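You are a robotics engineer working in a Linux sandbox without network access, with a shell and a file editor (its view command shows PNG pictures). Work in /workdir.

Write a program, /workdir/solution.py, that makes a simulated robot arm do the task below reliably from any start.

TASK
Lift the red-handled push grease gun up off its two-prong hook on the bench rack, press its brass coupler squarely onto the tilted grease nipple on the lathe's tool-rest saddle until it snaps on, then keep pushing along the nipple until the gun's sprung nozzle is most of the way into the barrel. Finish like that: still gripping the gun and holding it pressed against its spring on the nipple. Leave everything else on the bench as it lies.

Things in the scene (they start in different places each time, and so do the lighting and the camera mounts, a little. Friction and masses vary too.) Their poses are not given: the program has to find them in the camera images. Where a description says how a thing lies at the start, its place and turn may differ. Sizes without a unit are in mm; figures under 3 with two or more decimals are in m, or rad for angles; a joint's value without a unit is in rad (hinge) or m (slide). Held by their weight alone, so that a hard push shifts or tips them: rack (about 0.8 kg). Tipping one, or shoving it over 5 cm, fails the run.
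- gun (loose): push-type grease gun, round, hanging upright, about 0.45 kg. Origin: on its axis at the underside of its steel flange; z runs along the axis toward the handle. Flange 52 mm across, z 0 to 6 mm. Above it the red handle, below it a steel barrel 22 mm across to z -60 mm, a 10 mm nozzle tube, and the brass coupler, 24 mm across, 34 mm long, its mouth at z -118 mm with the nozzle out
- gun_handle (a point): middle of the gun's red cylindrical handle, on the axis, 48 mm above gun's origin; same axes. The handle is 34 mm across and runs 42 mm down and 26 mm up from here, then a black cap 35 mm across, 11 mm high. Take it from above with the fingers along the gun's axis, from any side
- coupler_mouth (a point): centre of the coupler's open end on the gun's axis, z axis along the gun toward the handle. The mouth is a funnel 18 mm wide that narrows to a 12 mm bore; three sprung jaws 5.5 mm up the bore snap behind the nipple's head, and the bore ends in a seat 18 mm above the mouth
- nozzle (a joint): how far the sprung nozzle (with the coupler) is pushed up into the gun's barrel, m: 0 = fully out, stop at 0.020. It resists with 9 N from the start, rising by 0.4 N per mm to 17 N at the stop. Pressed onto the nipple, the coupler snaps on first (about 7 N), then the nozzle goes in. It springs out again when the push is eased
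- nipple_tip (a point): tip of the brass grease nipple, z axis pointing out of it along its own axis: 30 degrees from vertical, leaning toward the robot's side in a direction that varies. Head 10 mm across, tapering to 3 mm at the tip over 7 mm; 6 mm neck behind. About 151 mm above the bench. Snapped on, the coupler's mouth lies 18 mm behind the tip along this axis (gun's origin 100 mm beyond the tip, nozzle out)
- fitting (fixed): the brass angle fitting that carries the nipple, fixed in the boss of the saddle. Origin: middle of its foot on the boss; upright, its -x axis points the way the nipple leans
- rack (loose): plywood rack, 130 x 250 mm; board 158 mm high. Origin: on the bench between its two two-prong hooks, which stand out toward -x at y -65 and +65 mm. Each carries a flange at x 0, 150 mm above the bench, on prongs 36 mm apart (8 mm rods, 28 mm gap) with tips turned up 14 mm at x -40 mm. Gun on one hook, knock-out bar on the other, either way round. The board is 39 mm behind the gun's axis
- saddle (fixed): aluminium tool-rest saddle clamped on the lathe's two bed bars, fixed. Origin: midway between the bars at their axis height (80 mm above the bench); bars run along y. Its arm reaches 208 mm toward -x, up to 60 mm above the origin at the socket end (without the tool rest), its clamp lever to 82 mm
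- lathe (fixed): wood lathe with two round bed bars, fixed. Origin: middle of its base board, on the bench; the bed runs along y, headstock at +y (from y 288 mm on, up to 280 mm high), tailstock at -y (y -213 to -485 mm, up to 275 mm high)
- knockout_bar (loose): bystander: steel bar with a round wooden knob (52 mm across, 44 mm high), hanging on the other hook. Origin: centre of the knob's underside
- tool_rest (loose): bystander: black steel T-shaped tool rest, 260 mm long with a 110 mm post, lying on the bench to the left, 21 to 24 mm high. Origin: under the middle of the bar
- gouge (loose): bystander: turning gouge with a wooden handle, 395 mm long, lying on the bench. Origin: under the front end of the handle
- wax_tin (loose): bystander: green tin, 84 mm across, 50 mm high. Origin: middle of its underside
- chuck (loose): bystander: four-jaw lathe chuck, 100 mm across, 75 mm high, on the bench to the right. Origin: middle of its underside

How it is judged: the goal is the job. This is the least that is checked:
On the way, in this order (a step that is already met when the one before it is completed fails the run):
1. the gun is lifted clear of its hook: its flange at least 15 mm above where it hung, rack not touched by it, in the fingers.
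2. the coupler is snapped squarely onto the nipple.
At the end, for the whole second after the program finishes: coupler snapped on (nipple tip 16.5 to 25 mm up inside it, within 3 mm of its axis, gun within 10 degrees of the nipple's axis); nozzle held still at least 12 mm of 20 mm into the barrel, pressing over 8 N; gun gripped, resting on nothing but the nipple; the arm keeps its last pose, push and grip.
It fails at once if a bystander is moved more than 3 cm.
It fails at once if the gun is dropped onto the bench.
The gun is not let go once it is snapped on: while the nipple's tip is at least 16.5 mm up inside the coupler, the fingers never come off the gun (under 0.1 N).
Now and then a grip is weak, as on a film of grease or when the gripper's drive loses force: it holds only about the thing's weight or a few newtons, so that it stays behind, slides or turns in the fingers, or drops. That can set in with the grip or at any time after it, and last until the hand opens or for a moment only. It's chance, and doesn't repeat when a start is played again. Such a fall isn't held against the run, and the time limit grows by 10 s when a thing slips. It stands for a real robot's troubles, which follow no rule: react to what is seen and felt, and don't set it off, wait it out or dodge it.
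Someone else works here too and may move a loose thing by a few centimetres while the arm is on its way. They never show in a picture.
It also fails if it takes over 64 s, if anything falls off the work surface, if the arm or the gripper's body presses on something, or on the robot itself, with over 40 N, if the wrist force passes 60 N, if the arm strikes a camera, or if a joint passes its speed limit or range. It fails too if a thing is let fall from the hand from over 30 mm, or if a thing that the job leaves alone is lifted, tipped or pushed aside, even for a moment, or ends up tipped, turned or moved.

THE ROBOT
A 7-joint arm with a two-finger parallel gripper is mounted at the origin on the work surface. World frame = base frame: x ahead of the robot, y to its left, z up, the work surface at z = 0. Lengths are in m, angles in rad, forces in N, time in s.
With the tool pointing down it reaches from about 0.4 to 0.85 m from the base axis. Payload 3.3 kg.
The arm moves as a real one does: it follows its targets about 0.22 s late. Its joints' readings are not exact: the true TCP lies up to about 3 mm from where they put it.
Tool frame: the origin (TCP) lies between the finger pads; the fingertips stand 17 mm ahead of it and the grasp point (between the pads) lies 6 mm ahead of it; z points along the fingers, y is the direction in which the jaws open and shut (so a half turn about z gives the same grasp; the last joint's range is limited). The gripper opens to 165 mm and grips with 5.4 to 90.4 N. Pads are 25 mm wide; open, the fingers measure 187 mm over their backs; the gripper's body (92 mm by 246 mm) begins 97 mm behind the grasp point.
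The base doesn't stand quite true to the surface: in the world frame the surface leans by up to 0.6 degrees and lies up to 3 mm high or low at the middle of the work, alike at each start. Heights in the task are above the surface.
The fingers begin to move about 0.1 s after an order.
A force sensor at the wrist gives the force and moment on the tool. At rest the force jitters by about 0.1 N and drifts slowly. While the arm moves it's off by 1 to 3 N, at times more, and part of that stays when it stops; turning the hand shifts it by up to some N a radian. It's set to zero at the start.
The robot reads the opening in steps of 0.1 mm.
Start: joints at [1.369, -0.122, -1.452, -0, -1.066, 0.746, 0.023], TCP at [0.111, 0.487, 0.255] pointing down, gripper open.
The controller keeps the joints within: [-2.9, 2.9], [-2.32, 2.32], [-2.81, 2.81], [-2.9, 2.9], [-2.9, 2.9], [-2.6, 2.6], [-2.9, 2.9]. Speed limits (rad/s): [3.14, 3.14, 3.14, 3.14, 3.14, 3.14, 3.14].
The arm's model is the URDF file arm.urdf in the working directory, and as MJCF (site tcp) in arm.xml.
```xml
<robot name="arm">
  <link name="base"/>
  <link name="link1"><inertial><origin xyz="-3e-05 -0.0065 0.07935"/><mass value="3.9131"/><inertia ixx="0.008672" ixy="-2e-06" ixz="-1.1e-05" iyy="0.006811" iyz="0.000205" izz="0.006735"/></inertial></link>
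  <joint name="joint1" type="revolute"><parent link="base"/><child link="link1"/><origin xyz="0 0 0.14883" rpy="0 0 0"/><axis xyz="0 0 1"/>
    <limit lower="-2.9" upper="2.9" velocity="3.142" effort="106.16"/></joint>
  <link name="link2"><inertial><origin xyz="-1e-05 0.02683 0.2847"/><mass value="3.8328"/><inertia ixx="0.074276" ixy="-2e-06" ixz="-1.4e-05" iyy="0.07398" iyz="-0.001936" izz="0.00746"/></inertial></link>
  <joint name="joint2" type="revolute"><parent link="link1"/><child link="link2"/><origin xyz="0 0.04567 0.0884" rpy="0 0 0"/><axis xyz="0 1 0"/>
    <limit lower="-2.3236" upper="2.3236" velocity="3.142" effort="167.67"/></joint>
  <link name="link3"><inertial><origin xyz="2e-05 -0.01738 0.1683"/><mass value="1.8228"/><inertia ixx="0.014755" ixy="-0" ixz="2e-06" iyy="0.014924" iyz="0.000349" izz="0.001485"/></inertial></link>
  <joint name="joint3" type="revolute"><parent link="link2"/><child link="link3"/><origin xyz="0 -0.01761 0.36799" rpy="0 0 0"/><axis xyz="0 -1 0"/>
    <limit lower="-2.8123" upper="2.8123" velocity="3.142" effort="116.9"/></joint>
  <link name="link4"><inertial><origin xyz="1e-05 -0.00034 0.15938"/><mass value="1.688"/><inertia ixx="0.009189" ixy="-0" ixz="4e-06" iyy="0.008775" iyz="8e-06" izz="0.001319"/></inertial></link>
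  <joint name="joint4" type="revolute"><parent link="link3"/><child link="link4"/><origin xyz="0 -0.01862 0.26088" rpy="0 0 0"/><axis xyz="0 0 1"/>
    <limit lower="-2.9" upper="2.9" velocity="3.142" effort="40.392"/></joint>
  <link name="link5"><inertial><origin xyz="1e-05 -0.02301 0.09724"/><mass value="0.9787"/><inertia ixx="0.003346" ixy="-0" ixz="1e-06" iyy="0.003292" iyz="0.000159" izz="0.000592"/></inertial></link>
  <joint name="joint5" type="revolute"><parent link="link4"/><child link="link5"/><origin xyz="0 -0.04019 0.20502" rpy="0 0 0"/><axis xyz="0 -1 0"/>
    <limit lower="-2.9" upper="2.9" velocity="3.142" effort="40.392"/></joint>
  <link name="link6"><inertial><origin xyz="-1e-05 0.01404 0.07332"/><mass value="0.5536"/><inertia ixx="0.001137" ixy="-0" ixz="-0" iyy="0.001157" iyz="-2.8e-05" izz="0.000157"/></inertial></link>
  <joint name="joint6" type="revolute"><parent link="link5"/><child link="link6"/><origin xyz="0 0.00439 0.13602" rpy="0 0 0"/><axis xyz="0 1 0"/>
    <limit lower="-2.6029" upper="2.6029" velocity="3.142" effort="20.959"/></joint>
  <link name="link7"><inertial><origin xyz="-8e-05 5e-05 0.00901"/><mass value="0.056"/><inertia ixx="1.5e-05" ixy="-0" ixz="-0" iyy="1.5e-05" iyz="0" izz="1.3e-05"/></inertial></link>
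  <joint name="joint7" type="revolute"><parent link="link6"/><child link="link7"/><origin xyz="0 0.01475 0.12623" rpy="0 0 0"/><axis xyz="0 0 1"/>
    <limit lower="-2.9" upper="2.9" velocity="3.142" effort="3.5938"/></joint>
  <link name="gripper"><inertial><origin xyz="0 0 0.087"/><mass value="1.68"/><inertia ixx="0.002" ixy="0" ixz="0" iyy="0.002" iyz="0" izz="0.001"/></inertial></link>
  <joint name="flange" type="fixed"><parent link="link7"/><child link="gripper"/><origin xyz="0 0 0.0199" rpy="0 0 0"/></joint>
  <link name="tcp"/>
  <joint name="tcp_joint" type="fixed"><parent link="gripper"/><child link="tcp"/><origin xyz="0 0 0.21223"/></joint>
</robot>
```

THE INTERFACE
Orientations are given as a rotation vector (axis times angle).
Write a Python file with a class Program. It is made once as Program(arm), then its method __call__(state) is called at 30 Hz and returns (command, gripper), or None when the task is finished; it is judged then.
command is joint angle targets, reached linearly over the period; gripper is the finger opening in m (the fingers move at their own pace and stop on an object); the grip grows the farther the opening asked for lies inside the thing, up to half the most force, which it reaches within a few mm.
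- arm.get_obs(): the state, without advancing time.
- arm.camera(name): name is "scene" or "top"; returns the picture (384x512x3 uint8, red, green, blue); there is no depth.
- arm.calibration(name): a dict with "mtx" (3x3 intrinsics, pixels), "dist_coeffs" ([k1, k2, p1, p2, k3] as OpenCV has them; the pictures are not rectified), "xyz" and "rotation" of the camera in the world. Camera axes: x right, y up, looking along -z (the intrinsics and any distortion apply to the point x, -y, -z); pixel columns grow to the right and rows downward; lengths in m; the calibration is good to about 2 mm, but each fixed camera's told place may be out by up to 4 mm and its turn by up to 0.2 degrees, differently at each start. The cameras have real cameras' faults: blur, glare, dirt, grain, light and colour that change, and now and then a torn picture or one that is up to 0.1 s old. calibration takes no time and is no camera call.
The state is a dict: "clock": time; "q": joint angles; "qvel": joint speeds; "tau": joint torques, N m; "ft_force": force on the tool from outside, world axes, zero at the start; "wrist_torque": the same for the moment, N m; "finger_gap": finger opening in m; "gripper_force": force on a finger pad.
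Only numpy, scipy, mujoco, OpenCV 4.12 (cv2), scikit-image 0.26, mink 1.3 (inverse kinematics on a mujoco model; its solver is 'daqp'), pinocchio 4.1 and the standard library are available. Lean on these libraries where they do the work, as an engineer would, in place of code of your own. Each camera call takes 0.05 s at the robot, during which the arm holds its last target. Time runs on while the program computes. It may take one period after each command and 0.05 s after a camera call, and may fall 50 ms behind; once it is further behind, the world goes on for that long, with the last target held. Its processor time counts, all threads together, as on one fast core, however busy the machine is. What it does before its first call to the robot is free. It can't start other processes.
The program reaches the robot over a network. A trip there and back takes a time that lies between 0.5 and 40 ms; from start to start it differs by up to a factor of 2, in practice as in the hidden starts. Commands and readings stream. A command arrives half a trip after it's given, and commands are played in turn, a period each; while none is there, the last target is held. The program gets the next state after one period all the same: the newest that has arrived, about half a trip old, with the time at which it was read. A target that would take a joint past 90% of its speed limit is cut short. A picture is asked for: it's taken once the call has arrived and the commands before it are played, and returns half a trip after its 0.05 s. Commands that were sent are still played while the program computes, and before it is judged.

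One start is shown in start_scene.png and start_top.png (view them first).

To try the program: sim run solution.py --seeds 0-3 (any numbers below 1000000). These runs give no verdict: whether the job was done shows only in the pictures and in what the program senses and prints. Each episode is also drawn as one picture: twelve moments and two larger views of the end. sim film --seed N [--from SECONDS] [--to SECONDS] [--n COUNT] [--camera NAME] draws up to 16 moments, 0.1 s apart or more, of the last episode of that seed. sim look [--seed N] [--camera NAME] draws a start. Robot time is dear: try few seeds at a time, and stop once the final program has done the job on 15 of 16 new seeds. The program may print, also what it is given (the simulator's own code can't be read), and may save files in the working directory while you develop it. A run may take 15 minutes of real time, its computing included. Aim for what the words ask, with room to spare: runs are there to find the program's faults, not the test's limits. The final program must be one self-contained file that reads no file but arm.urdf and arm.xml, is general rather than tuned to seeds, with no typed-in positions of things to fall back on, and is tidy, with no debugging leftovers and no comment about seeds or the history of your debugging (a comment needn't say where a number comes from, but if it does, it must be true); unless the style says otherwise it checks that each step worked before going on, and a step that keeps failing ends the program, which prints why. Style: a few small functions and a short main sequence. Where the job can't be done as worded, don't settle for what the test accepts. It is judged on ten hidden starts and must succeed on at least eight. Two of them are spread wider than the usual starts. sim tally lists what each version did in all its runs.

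View /workdir/start_scene.png

View /workdir/start_top.png

```bash
cd /workdir; ls -la; cat arm.xml; sim --help; sim run --help; sim look --help; sim film --help; nproc; python -c "import matplotlib; print(matplotlib.__version__)"
```

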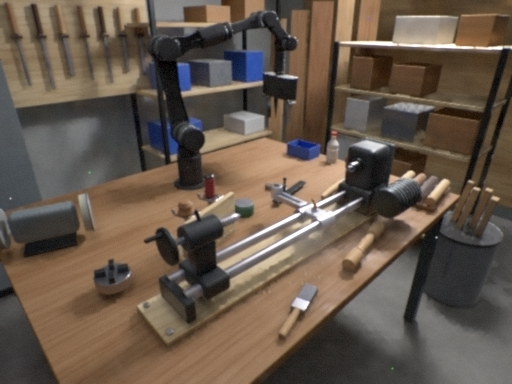

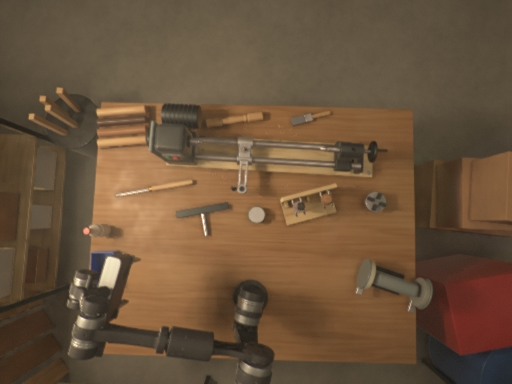

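```text
total 524
drwxr-xr-x  3 agent agent   4096 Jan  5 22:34 .
drwxr-xr-x 23 root  root    4096 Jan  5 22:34 ..
-rw-r--r--  1 agent agent   3474 Jan  1  1970 arm.urdf
-rw-r--r--  1 agent agent   2413 Jan  1  1970 arm.xml
drwxr-xr-x  2 agent agent   4096 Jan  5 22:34 pics
-rw-r--r--  1 agent agent 294725 Jan  1  1970 start_scene.png
-rw-r--r--  1 agent agent 219540 Jan  1  1970 start_top.png
<mujoco model="arm">
  <compiler angle="radian" eulerseq="XYZ"/>
  <worldbody>
    <body name="link1" pos="0 0 0.14883" euler="0 0 0">
      <joint name="joint1" axis="0 0 1" range="-2.9 2.9" armature="0.672"/>
      <inertial pos="-3e-05 -0.0065 0.07935" mass="3.9131" fullinertia="0.008672 0.006811 0.006735 -2e-06 -1.1e-05 0.000205"/>
      <body name="link2" pos="0 0.04567 0.0884" euler="0 0 0">
        <joint name="joint2" axis="0 1 0" range="-2.3236 2.3236" armature="1.05"/>
        <inertial pos="-1e-05 0.02683 0.2847" mass="3.8328" fullinertia="0.074276 0.07398 0.00746 -2e-06 -1.4e-05 -0.001936"/>
        <body name="link3" pos="0 -0.01761 0.36799" euler="0 0 0">
          <joint name="joint3" axis="0 -1 0" range="-2.8123 2.8123" armature="0.514"/>
          <inertial pos="2e-05 -0.01738 0.1683" mass="1.8228" fullinertia="0.014755 0.014924 0.001485 -0 2e-06 0.000349"/>
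          <body name="link4" pos="0 -0.01862 0.26088" euler="0 0 0">
            <joint name="joint4" axis="0 0 1" range="-2.9 2.9" armature="0.079"/>
            <inertial pos="1e-05 -0.00034 0.15938" mass="1.688" fullinertia="0.009189 0.008775 0.001319 -0 4e-06 8e-06"/>
            <body name="link5" pos="0 -0.04019 0.20502" euler="0 0 0">
              <joint name="joint5" axis="0 -1 0" range="-2.9 2.9" armature="0.0869"/>
              <inertial pos="1e-05 -0.02301 0.09724" mass="0.9787" fullinertia="0.003346 0.003292 0.000592 -0 1e-06 0.000159"/>
              <body name="link6" pos="0 0.00439 0.13602" euler="0 0 0">
                <joint name="joint6" axis="0 1 0" range="-2.6029 2.6029" armature="0.0418"/>
                <inertial pos="-1e-05 0.01404 0.07332" mass="0.5536" fullinertia="0.001137 0.001157 0.000157 -0 -0 -2.8e-05"/>
                <body name="link7" pos="0 0.01475 0.12623" euler="0 0 0">
                  <joint name="joint7" axis="0 0 1" range="-2.9 2.9" armature="0.0065"/>
                  <inertial pos="-8e-05 5e-05 0.00901" mass="0.056" fullinertia="1.5e-05 1.5e-05 1.3e-05 -0 -0 0"/>
                  <body name="gripper" pos="0 0 0.0199" euler="0 0 0">
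                    <inertial pos="0 0 0.087" mass="1.68" diaginertia="0.002 0.002 0.001"/>
                    <site name="tcp" pos="0 0 0.21223"/>
                  </body>
                </body>
              </body>
            </body>
          </body>
        </body>
      </body>
    </body>
  </worldbody>
</mujoco>usage: sim [-h] {run,look,film,tally} ...

positional arguments:
  {run,look,film,tally}

options:
  -h, --help            show this help message and exit
usage: sim run [-h] [--seeds SEEDS] [--film] program

positional arguments:
  program

options:
  -h, --help     show this help message and exit
  --seeds SEEDS
  --film
usage: sim look [-h] [--seed SEED] [--camera CAMERA]

options:
  -h, --help       show this help message and exit
  --seed SEED
  --camera CAMERA
usage: sim film [-h] [--seed SEED] [--from START] [--to STOP] [--n N]
                [--camera CAMERA]

options:
  -h, --help       show this help message and exit
  --seed SEED
  --from START
  --to STOP
  --n N
  --camera CAMERA
4
Traceback (most recent call last):
  File "<string>", line 1, in <module>
    import matplotlib; print(matplotlib.__version__)
    ^^^^^^^^^^^^^^^^^
ModuleNotFoundError: No module named 'matplotlib'
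```

```bash
cd /workdir; mkdir -p data; cat > grab.py <<'E'
import numpy as np, pickle, time, glob
class Program:
    def __init__(s, arm): s.arm=arm
    def __call__(s, st):
        a=s.arm; d={'cal':{n:a.calibration(n) for n in('scene','top')},'scene':[],'top':[],'st':st}
        for i in range(16):
            for n in ('scene','top'): d[n].append(a.camera(n))
        print(d['cal'], a.get_obs())
        k='%d'%(abs(d['cal']['top']['xyz'][0])*1e7)
        pickle.dump(d,open('/workdir/data/g_%s.pkl'%k,'wb')); print('saved',k)
        return None
E
time sim run grab.py --seeds 0-5; ls data pics; sim tally
```

```text
seed 0: ran (3.04 s)
  peaks (forces smoothed over 0.04 s; joint_speed as a share of its limit): {'wrist_N': 0.01, 'joint_speed': 0.0}
  printed:
    {'scene': {'mtx': array([[343.84,   0.  , 256.3 ],
           [  0.  , 343.68, 191.82],
           [  0.  ,   0.  ,   1.  ]]), 'dist_coeffs': array([-0.028 ,  0.0185,  0.    ,  0.    ,  0.    ]), 'xyz': array([ 1.2768333 , -0.80745259,  0.72131579]), 'rotation': array([1.02180956, 0.42026117, 0.70646645])}, 'top': {'mtx': array([[313.928,   0.   , 257.972],
           [  0.   , 313.528, 191.516],
           [  0.   ,   0.   ,   1.   ]]), 'dist_coeffs': array([-5.412e-02,  6.110e-02, -9.800e-04, -9.000e-05, -2.060e-02]), 'xyz': array([ 0.37226367, -0.02843634,  1.5388257 ]), 'rotation': array([ 0.0699161 , -0.08108852, -1.57508676])}} {'clock': 1.7417, 'q': array([ 1.36929753e+00, -1.20134801e-01, -1.45200367e+00,  5.81767601e-06,
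           -1.06710682e+00,  7.45209290e-01,  2.36205653e-02]), 'qvel': array([-9.81996365e-05, -6.54296527e-04,  1.71541227e-03,  1.46405125e-03,
            2.15216528e-03, -2.21945650e-04, -2.08788765e-03]), 'tau': array([ 1.92919914e+00, -2.23697151e+01,  3.08531899e+01, -1.57369699e+00,
            2.53270793e+00,  6.17657524e-02,  1.46931465e-02]), 'ft_force': array([-0.006224  ,  0.01896112,  0.09456005]), 'wrist_torque': array([ 0.00186067, -0.00442454, -0.00454364]), 'gripper_force': 0.0, 'finger_gap': 0.16519999999999999}
    saved 3722636
seed 1: ran (3.03 s)
  peaks (forces smoothed over 0.04 s; joint_speed as a share of its limit): {'wrist_N': 0.01, 'joint_speed': 0.0}
  printed:
    {'scene': {'mtx': array([[343.84,   0.  , 256.3 ],
           [  0.  , 343.68, 191.82],
           [  0.  ,   0.  ,   1.  ]]), 'dist_coeffs': array([-0.028 ,  0.0185,  0.    ,  0.    ,  0.    ]), 'xyz': array([ 1.27895653, -0.82964638,  0.68498639]), 'rotation': array([1.0559347 , 0.42021599, 0.69245176])}, 'top': {'mtx': array([[313.928,   0.   , 257.972],
           [  0.   , 313.528, 191.516],
           [  0.   ,   0.   ,   1.   ]]), 'dist_coeffs': array([-5.412e-02,  6.110e-02, -9.800e-04, -9.000e-05, -2.060e-02]), 'xyz': array([ 0.3571102 , -0.01849726,  1.56133905]), 'rotation': array([ 0.07833258, -0.08475044, -1.58926571])}} {'clock': 1.725, 'q': array([ 1.36929946e+00, -1.20128405e-01, -1.45200252e+00,  6.82672366e-06,
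           -1.06710928e+00,  7.45205929e-01,  2.36180278e-02]), 'qvel': array([-0.00028068, -0.00202971, -0.00073513, -0.00286311,  0.00010092,
           -0.00335066,  0.00070147]), 'tau': array([ 1.90129171e+00, -2.22956224e+01,  3.08775317e+01, -1.60756211e+00,
            2.56161042e+00,  1.65079387e-02, -1.26492760e-02]), 'ft_force': array([-0.01362997, -0.01723275,  0.00543769]), 'wrist_torque': array([ 0.00230804, -0.00828062, -0.00290295]), 'gripper_force': 0.0, 'finger_gap': 0.16519999999999999}
    saved 3571101
seed 2: ran (3.07 s)
  peaks (forces smoothed over 0.04 s; joint_speed as a share of its limit): {'wrist_N': 0.01, 'joint_speed': 0.0}
  printed:
    {'scene': {'mtx': array([[343.84,   0.  , 256.3 ],
           [  0.  , 343.68, 191.82],
           [  0.  ,   0.  ,   1.  ]]), 'dist_coeffs': array([-0.028 ,  0.0185,  0.    ,  0.    ,  0.    ]), 'xyz': array([ 1.29684793, -0.80297281,  0.70915078]), 'rotation': array([1.01401733, 0.44454678, 0.69580261])}, 'top': {'mtx': array([[313.928,   0.   , 257.972],
           [  0.   , 313.528, 191.516],
           [  0.   ,   0.   ,   1.   ]]), 'dist_coeffs': array([-5.412e-02,  6.110e-02, -9.800e-04, -9.000e-05, -2.060e-02]), 'xyz': array([ 3.66769948e-01, -5.69062037e-04,  1.56436934e+00]), 'rotation': array([ 0.05729008, -0.09890644, -1.55315672])}} {'clock': 1.7667, 'q': array([ 1.36929583e+00, -1.20130523e-01, -1.45200000e+00, -1.64101965e-06,
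           -1.06710657e+00,  7.45206033e-01,  2.36182145e-02]), 'qvel': array([-0.00144355,  0.00029885, -0.00158539,  0.00169701,  0.00131175,
            0.00113845, -0.0010714 ]), 'tau': array([ 1.89102279e+00, -2.22658496e+01,  3.08182859e+01, -1.60611962e+00,
            2.49011324e+00,  5.58465324e-02,  4.31464865e-03]), 'ft_force': array([-0.06031978,  0.0649922 ,  0.03078344]), 'wrist_torque': array([ 0.00703308, -0.00786336,  0.00414433]), 'gripper_force': 0.0, 'finger_gap': 0.16519999999999999}
    saved 3667699
seed 3: ran (2.99 s)
  peaks (forces smoothed over 0.04 s; joint_speed as a share of its limit): {'wrist_N': 0.01, 'joint_speed': 0.0}
  printed:
    {'scene': {'mtx': array([[343.84,   0.  , 256.3 ],
           [  0.  , 343.68, 191.82],
           [  0.  ,   0.  ,   1.  ]]), 'dist_coeffs': array([-0.028 ,  0.0185,  0.    ,  0.    ,  0.    ]), 'xyz': array([ 1.29541473, -0.81885894,  0.71035872]), 'rotation': array([1.02121202, 0.42970997, 0.70503522])}, 'top': {'mtx': array([[313.928,   0.   , 257.972],
           [  0.   , 313.528, 191.516],
           [  0.   ,   0.   ,   1.   ]]), 'dist_coeffs': array([-5.412e-02,  6.110e-02, -9.800e-04, -9.000e-05, -2.060e-02]), 'xyz': array([ 0.38002481, -0.01748422,  1.56586368]), 'rotation': array([ 0.06100794, -0.05716521, -1.54672348])}} {'clock': 1.6917, 'q': array([ 1.36930407e+00, -1.20129176e-01, -1.45200176e+00,  4.80173598e-06,
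           -1.06711135e+00,  7.45211305e-01,  2.36186744e-02]), 'qvel': array([-3.49127127e-03,  1.73235452e-04, -2.44100751e-04, -3.40583300e-04,
           -3.93423026e-05,  1.01592785e-03,  1.03067624e-03]), 'tau': array([ 1.92475128e+00, -2.23587703e+01,  3.09004939e+01, -1.53375991e+00,
            2.52311826e+00,  2.52094619e-02,  6.10739066e-02]), 'ft_force': array([-0.05039993,  0.07888633, -0.03819723]), 'wrist_torque': array([0.01891291, 0.005611  , 0.0089158 ]), 'gripper_force': 0.0, 'finger_gap': 0.16519999999999999}
    saved 3800248
seed 4: ran (3.02 s)
  peaks (forces smoothed over 0.04 s; joint_speed as a share of its limit): {'wrist_N': 0.01, 'joint_speed': 0.0}
  printed:
    {'scene': {'mtx': array([[343.84,   0.  , 256.3 ],
           [  0.  , 343.68, 191.82],
           [  0.  ,   0.  ,   1.  ]]), 'dist_coeffs': array([-0.028 ,  0.0185,  0.    ,  0.    ,  0.    ]), 'xyz': array([ 1.29321128, -0.7931814 ,  0.70813684]), 'rotation': array([1.03621467, 0.4454969 , 0.70629648])}, 'top': {'mtx': array([[313.928,   0.   , 257.972],
           [  0.   , 313.528, 191.516],
           [  0.   ,   0.   ,   1.   ]]), 'dist_coeffs': array([-5.412e-02,  6.110e-02, -9.800e-04, -9.000e-05, -2.060e-02]), 'xyz': array([ 0.35773309, -0.03128665,  1.56567432]), 'rotation': array([ 0.08846468, -0.07807878, -1.55611511])}} {'clock': 1.7167, 'q': array([ 1.36930170e+00, -1.20128304e-01, -1.45200325e+00,  4.67563287e-06,
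           -1.06711195e+00,  7.45207144e-01,  2.36229270e-02]), 'qvel': array([-0.00147113,  0.00049429,  0.00013587,  0.00029055, -0.00101912,
            0.00260424,  0.001699  ]), 'tau': array([ 1.91399883e+00, -2.23080350e+01,  3.08071180e+01, -1.55004219e+00,
            2.54173701e+00,  2.12252794e-02, -6.04578393e-02]), 'ft_force': array([ 0.00081086, -0.10442739,  0.00810498]), 'wrist_torque': array([ 0.00540586,  0.00634913, -0.01370029]), 'gripper_force': 0.0, 'finger_gap': 0.16519999999999999}
    saved 3577330
seed 5: ran (3.01 s)
  peaks (forces smoothed over 0.04 s; joint_speed as a share of its limit): {'wrist_N': 0.01, 'joint_speed': 0.0}
  printed:
    {'scene': {'mtx': array([[343.84,   0.  , 256.3 ],
           [  0.  , 343.68, 191.82],
           [  0.  ,   0.  ,   1.  ]]), 'dist_coeffs': array([-0.028 ,  0.0185,  0.    ,  0.    ,  0.    ]), 'xyz': array([ 1.28228154, -0.82099296,  0.70812323]), 'rotation': array([1.0440131 , 0.41064967, 0.71010854])}, 'top': {'mtx': array([[313.928,   0.   , 257.972],
           [  0.   , 313.528, 191.516],
           [  0.   ,   0.   ,   1.   ]]), 'dist_coeffs': array([-5.412e-02,  6.110e-02, -9.800e-04, -9.000e-05, -2.060e-02]), 'xyz': array([ 0.36607143, -0.00604802,  1.55266806]), 'rotation': array([ 0.05677967, -0.08779745, -1.58358005])}} {'clock': 1.7083, 'q': array([ 1.36929669e+00, -1.20127451e-01, -1.45200303e+00,  4.89875516e-06,
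           -1.06711167e+00,  7.45207270e-01,  2.36177153e-02]), 'qvel': array([ 0.00148105, -0.00280715, -0.00113726,  0.00012839, -0.00121865,
           -0.00182613, -0.00107761]), 'tau': array([ 1.90228230e+00, -2.23227336e+01,  3.08595707e+01, -1.55733658e+00,
            2.53408651e+00,  5.06642187e-02, -1.81212801e-02]), 'ft_force': array([-0.14556121, -0.04557761, -0.07863933]), 'wrist_torque': array([-0.02580252, -0.00907377, -0.00526262]), 'gripper_force': 0.0, 'finger_gap': 0.16519999999999999}
    saved 3660714
6 run
data:
g_3571101.pkl
g_3577330.pkl
g_3660714.pkl
g_3667699.pkl
g_3722636.pkl
g_3800248.pkl

pics:
version 1, grab.py: 6 runs, on seeds 0-5; peak wrist force 0 N, highest fall 0 mm, largest shift of a thing to be left alone 0 mm
The program as it stands hasn't run.

real	0m26.581s
user	0m0.022s
sys	0m0.009s
```

```bash
cd /workdir/data; i=0; for k in 3722636 3571101 3667699 3800248 3577330 3660714; do mv g_$k.pkl s$i.pkl; i=$((i+1)); done; cd ..
cat > util.py <<'E'
import numpy as np, pickle, cv2
from scipy.spatial.transform import Rotation as Rot
def load(i): return pickle.load(open(f'/workdir/data/s{i}.pkl','rb'))
def proj(c,P):
    R=np.diag([1,-1,-1])@Rot.from_rotvec(c['rotation']).as_matrix().T
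    return cv2.projectPoints(np.array(P,float).reshape(-1,3),cv2.Rodrigues(R)[0],-R@c['xyz'],c['mtx'],c['dist_coeffs'])[0].reshape(-1,2)
def back(c,uv,z):
    n=cv2.undistortPoints(np.array(uv,float).reshape(1,1,2),c['mtx'],c['dist_coeffs']).ravel()
    d=Rot.from_rotvec(c['rotation']).apply([n[0],-n[1],-1]); return c['xyz']+d*(z-c['xyz'][2])/d[2]
def crop(im,uv,w,h,s):
    x,y=int(uv[0]-w/2),int(uv[1]-h/2)
    return cv2.resize(np.clip(im[y:y+h,x:x+w],0,255).astype(np.uint8),None,fx=s,fy=s,interpolation=cv2.INTER_CUBIC)
def save(n,im): cv2.imwrite(n,np.clip(im,0,255).astype(np.uint8)[...,::-1])
E
cat > v.py <<'E'
from util import *
for n,c in(('top',(285,185)),('scene',(255,200))):
    ims=[crop(np.mean(load(i)[n],0),c,160,100,5) for i in range(6)]
    save(f'v_{n}.png',np.vstack([np.hstack(ims[j:j+2]) for j in(0,2,4)]))
E
python v.py
```

View /workdir/v_top.png

View /workdir/v_scene.png

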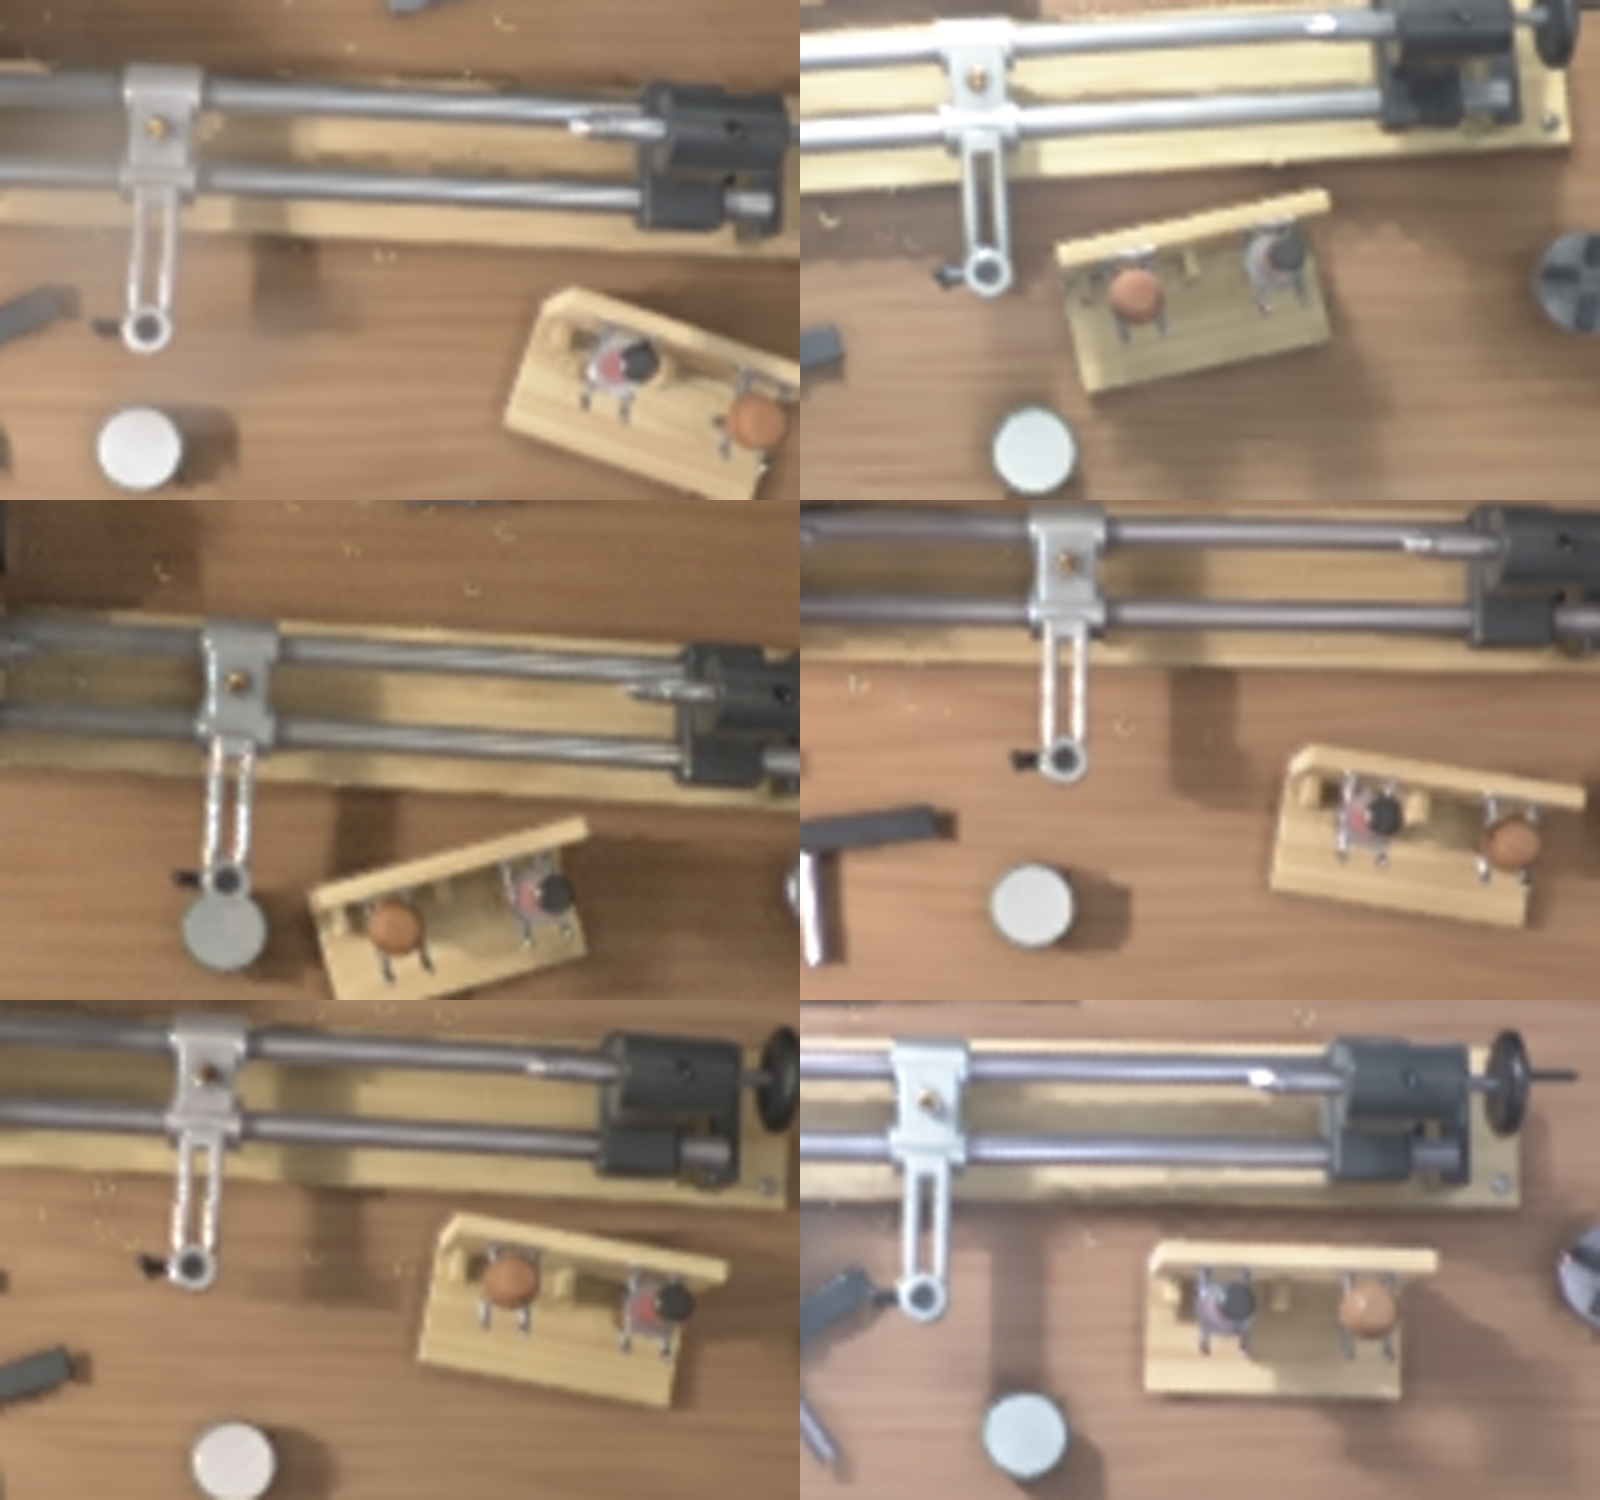

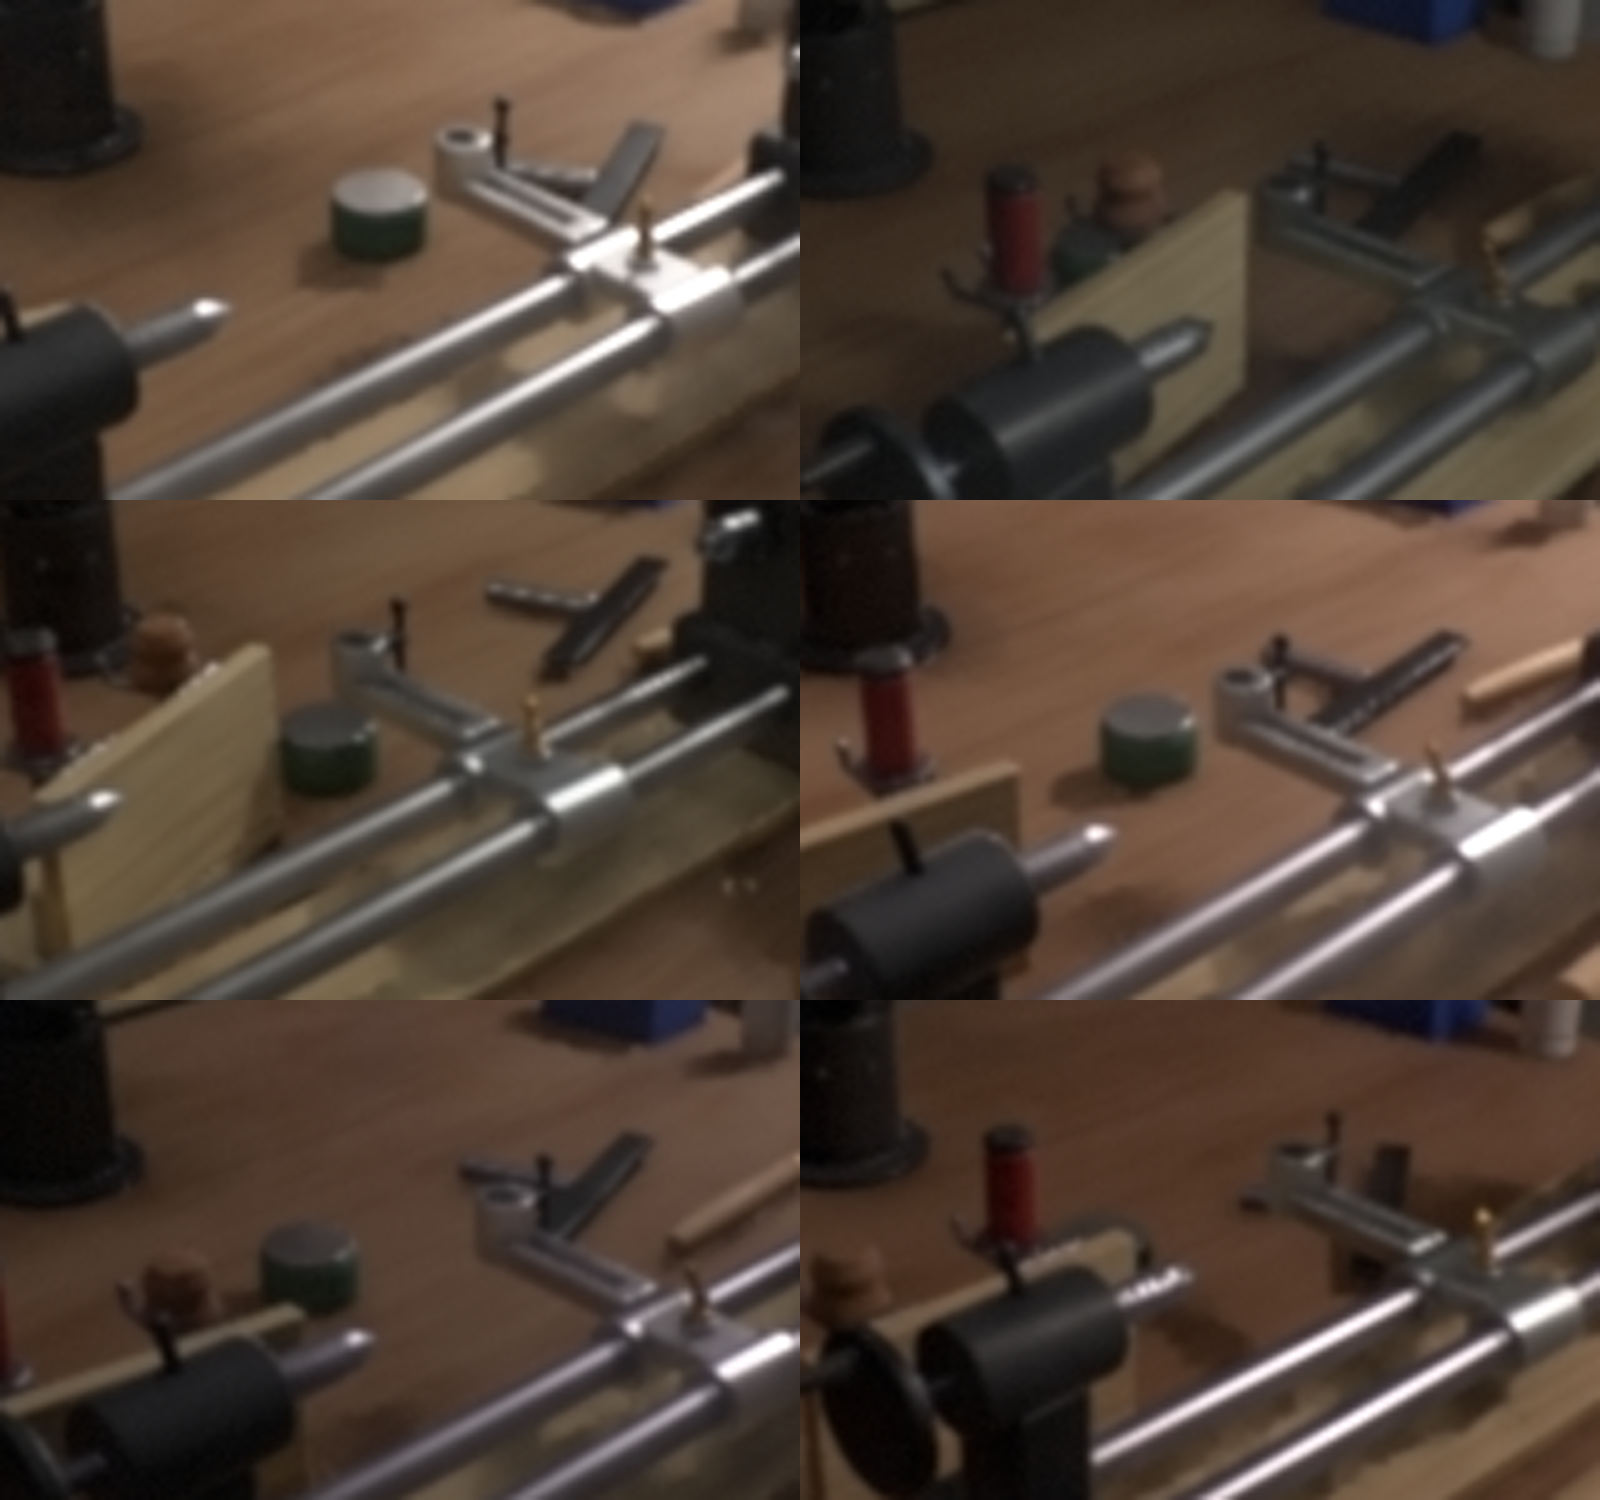

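```bash
cd /workdir; cat > v.py <<'E'
from util import *
T=[(158,127),(977,78),(236,682),(1066,562),(206,1073),(927,1100)]
rows=[[],[],[],[]]
for i in range(6):
    d=load(i); uv=np.array([T[i][0]%800,T[i][1]%500])/5+[205,135]-.4
    P=back(d['cal']['top'],uv,.13); print(P)
    us=proj(d['cal']['scene'],P)[0]
    for k,(n,c) in enumerate((('top',uv),('scene',us))):
        m=np.mean(d[n],0); x,y=int(c[0])-10,int(c[1])-12
        p=m[y:y+26,x:x+21]; p=p*255/np.percentile(p,99)
        rows[k].append(cv2.resize(p,None,fx=14,fy=14,interpolation=cv2.INTER_NEAREST))
        q=(p[...,0]-p[...,2]); q=np.dstack([q*2+60]*3)
        rows[k+2].append(cv2.resize(q,None,fx=14,fy=14,interpolation=cv2.INTER_NEAREST))
        print(n,np.std(np.array(d[n],float)[:,y:y+26,x:x+21],0).mean((0,1)), np.array(d[n]).mean((1,2,3)).round(0))
save('v.png',np.vstack([np.hstack(r) for r in rows]))
E
python v.py
```

View /workdir/v.png

```text
[0.65284419 0.05941139 0.13      ]
top [0.64751341 0.65457625 0.65141594] [116. 116. 116. 116. 116. 116. 116. 116. 116. 116. 116. 116. 116. 116.
 116. 116.]
scene [6.88279757 6.71874769 6.56677648] [63. 63. 63. 63. 63. 63. 63. 63. 63. 63. 63. 63. 63. 63. 63. 63.]
[0.70080866 0.05382196 0.13      ]
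top [0.38450175 0.39838119 0.38376906] [117. 117. 117. 117. 117. 117. 117. 117. 117. 117. 117. 117. 117. 117.
 117. 117.]
scene [2.55266556 2.52962832 2.46130286] [40. 40. 40. 40. 40. 40. 40. 40. 40. 40. 40. 40. 40. 40. 40. 40.]
[ 0.60543349 -0.00769273  0.13      ]
top [4.23734907 4.49320547 4.29571601] [96. 96. 96. 96. 96. 96. 96. 96. 97. 96. 96. 96. 96. 96. 96. 96.]
scene [2.29808561 2.20920041 2.12851681] [50. 50. 50. 50. 50. 50. 50. 50. 50. 50. 50. 50. 50. 50. 50. 50.]
[ 0.69587449 -0.00705641  0.13      ]
top [1.31613378 1.40929713 1.33348534] [116. 116. 116. 116. 116. 116. 116. 116. 116. 116. 116. 116. 116. 116.
 116. 116.]
scene [2.60143019 2.45839782 2.39544888] [60. 60. 60. 60. 60. 60. 60. 60. 60. 60. 60. 60. 60. 60. 60. 60.]
[0.70901663 0.03877811 0.13      ]
top [4.50347411 4.22248904 3.96039607] [100. 100. 100. 100. 101. 101. 101. 100. 100. 100. 100. 100. 100. 101.
 100. 101.]
scene [4.11344826 3.81395989 3.76376088] [39. 39. 39. 38. 38. 39. 39. 39. 39. 39. 39. 38. 39. 38. 39. 39.]
[0.66928665 0.09098975 0.13      ]
top [0.53921946 0.52131626 0.52791803] [135. 135. 135. 135. 135. 135. 135. 135. 135. 135. 135. 135. 135. 135.
 135. 135.]
scene [2.48012096 2.53658279 2.52353691] [46. 46. 46. 46. 46. 46. 46. 46. 46. 46. 46. 46. 46. 46. 46. 46.]
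```

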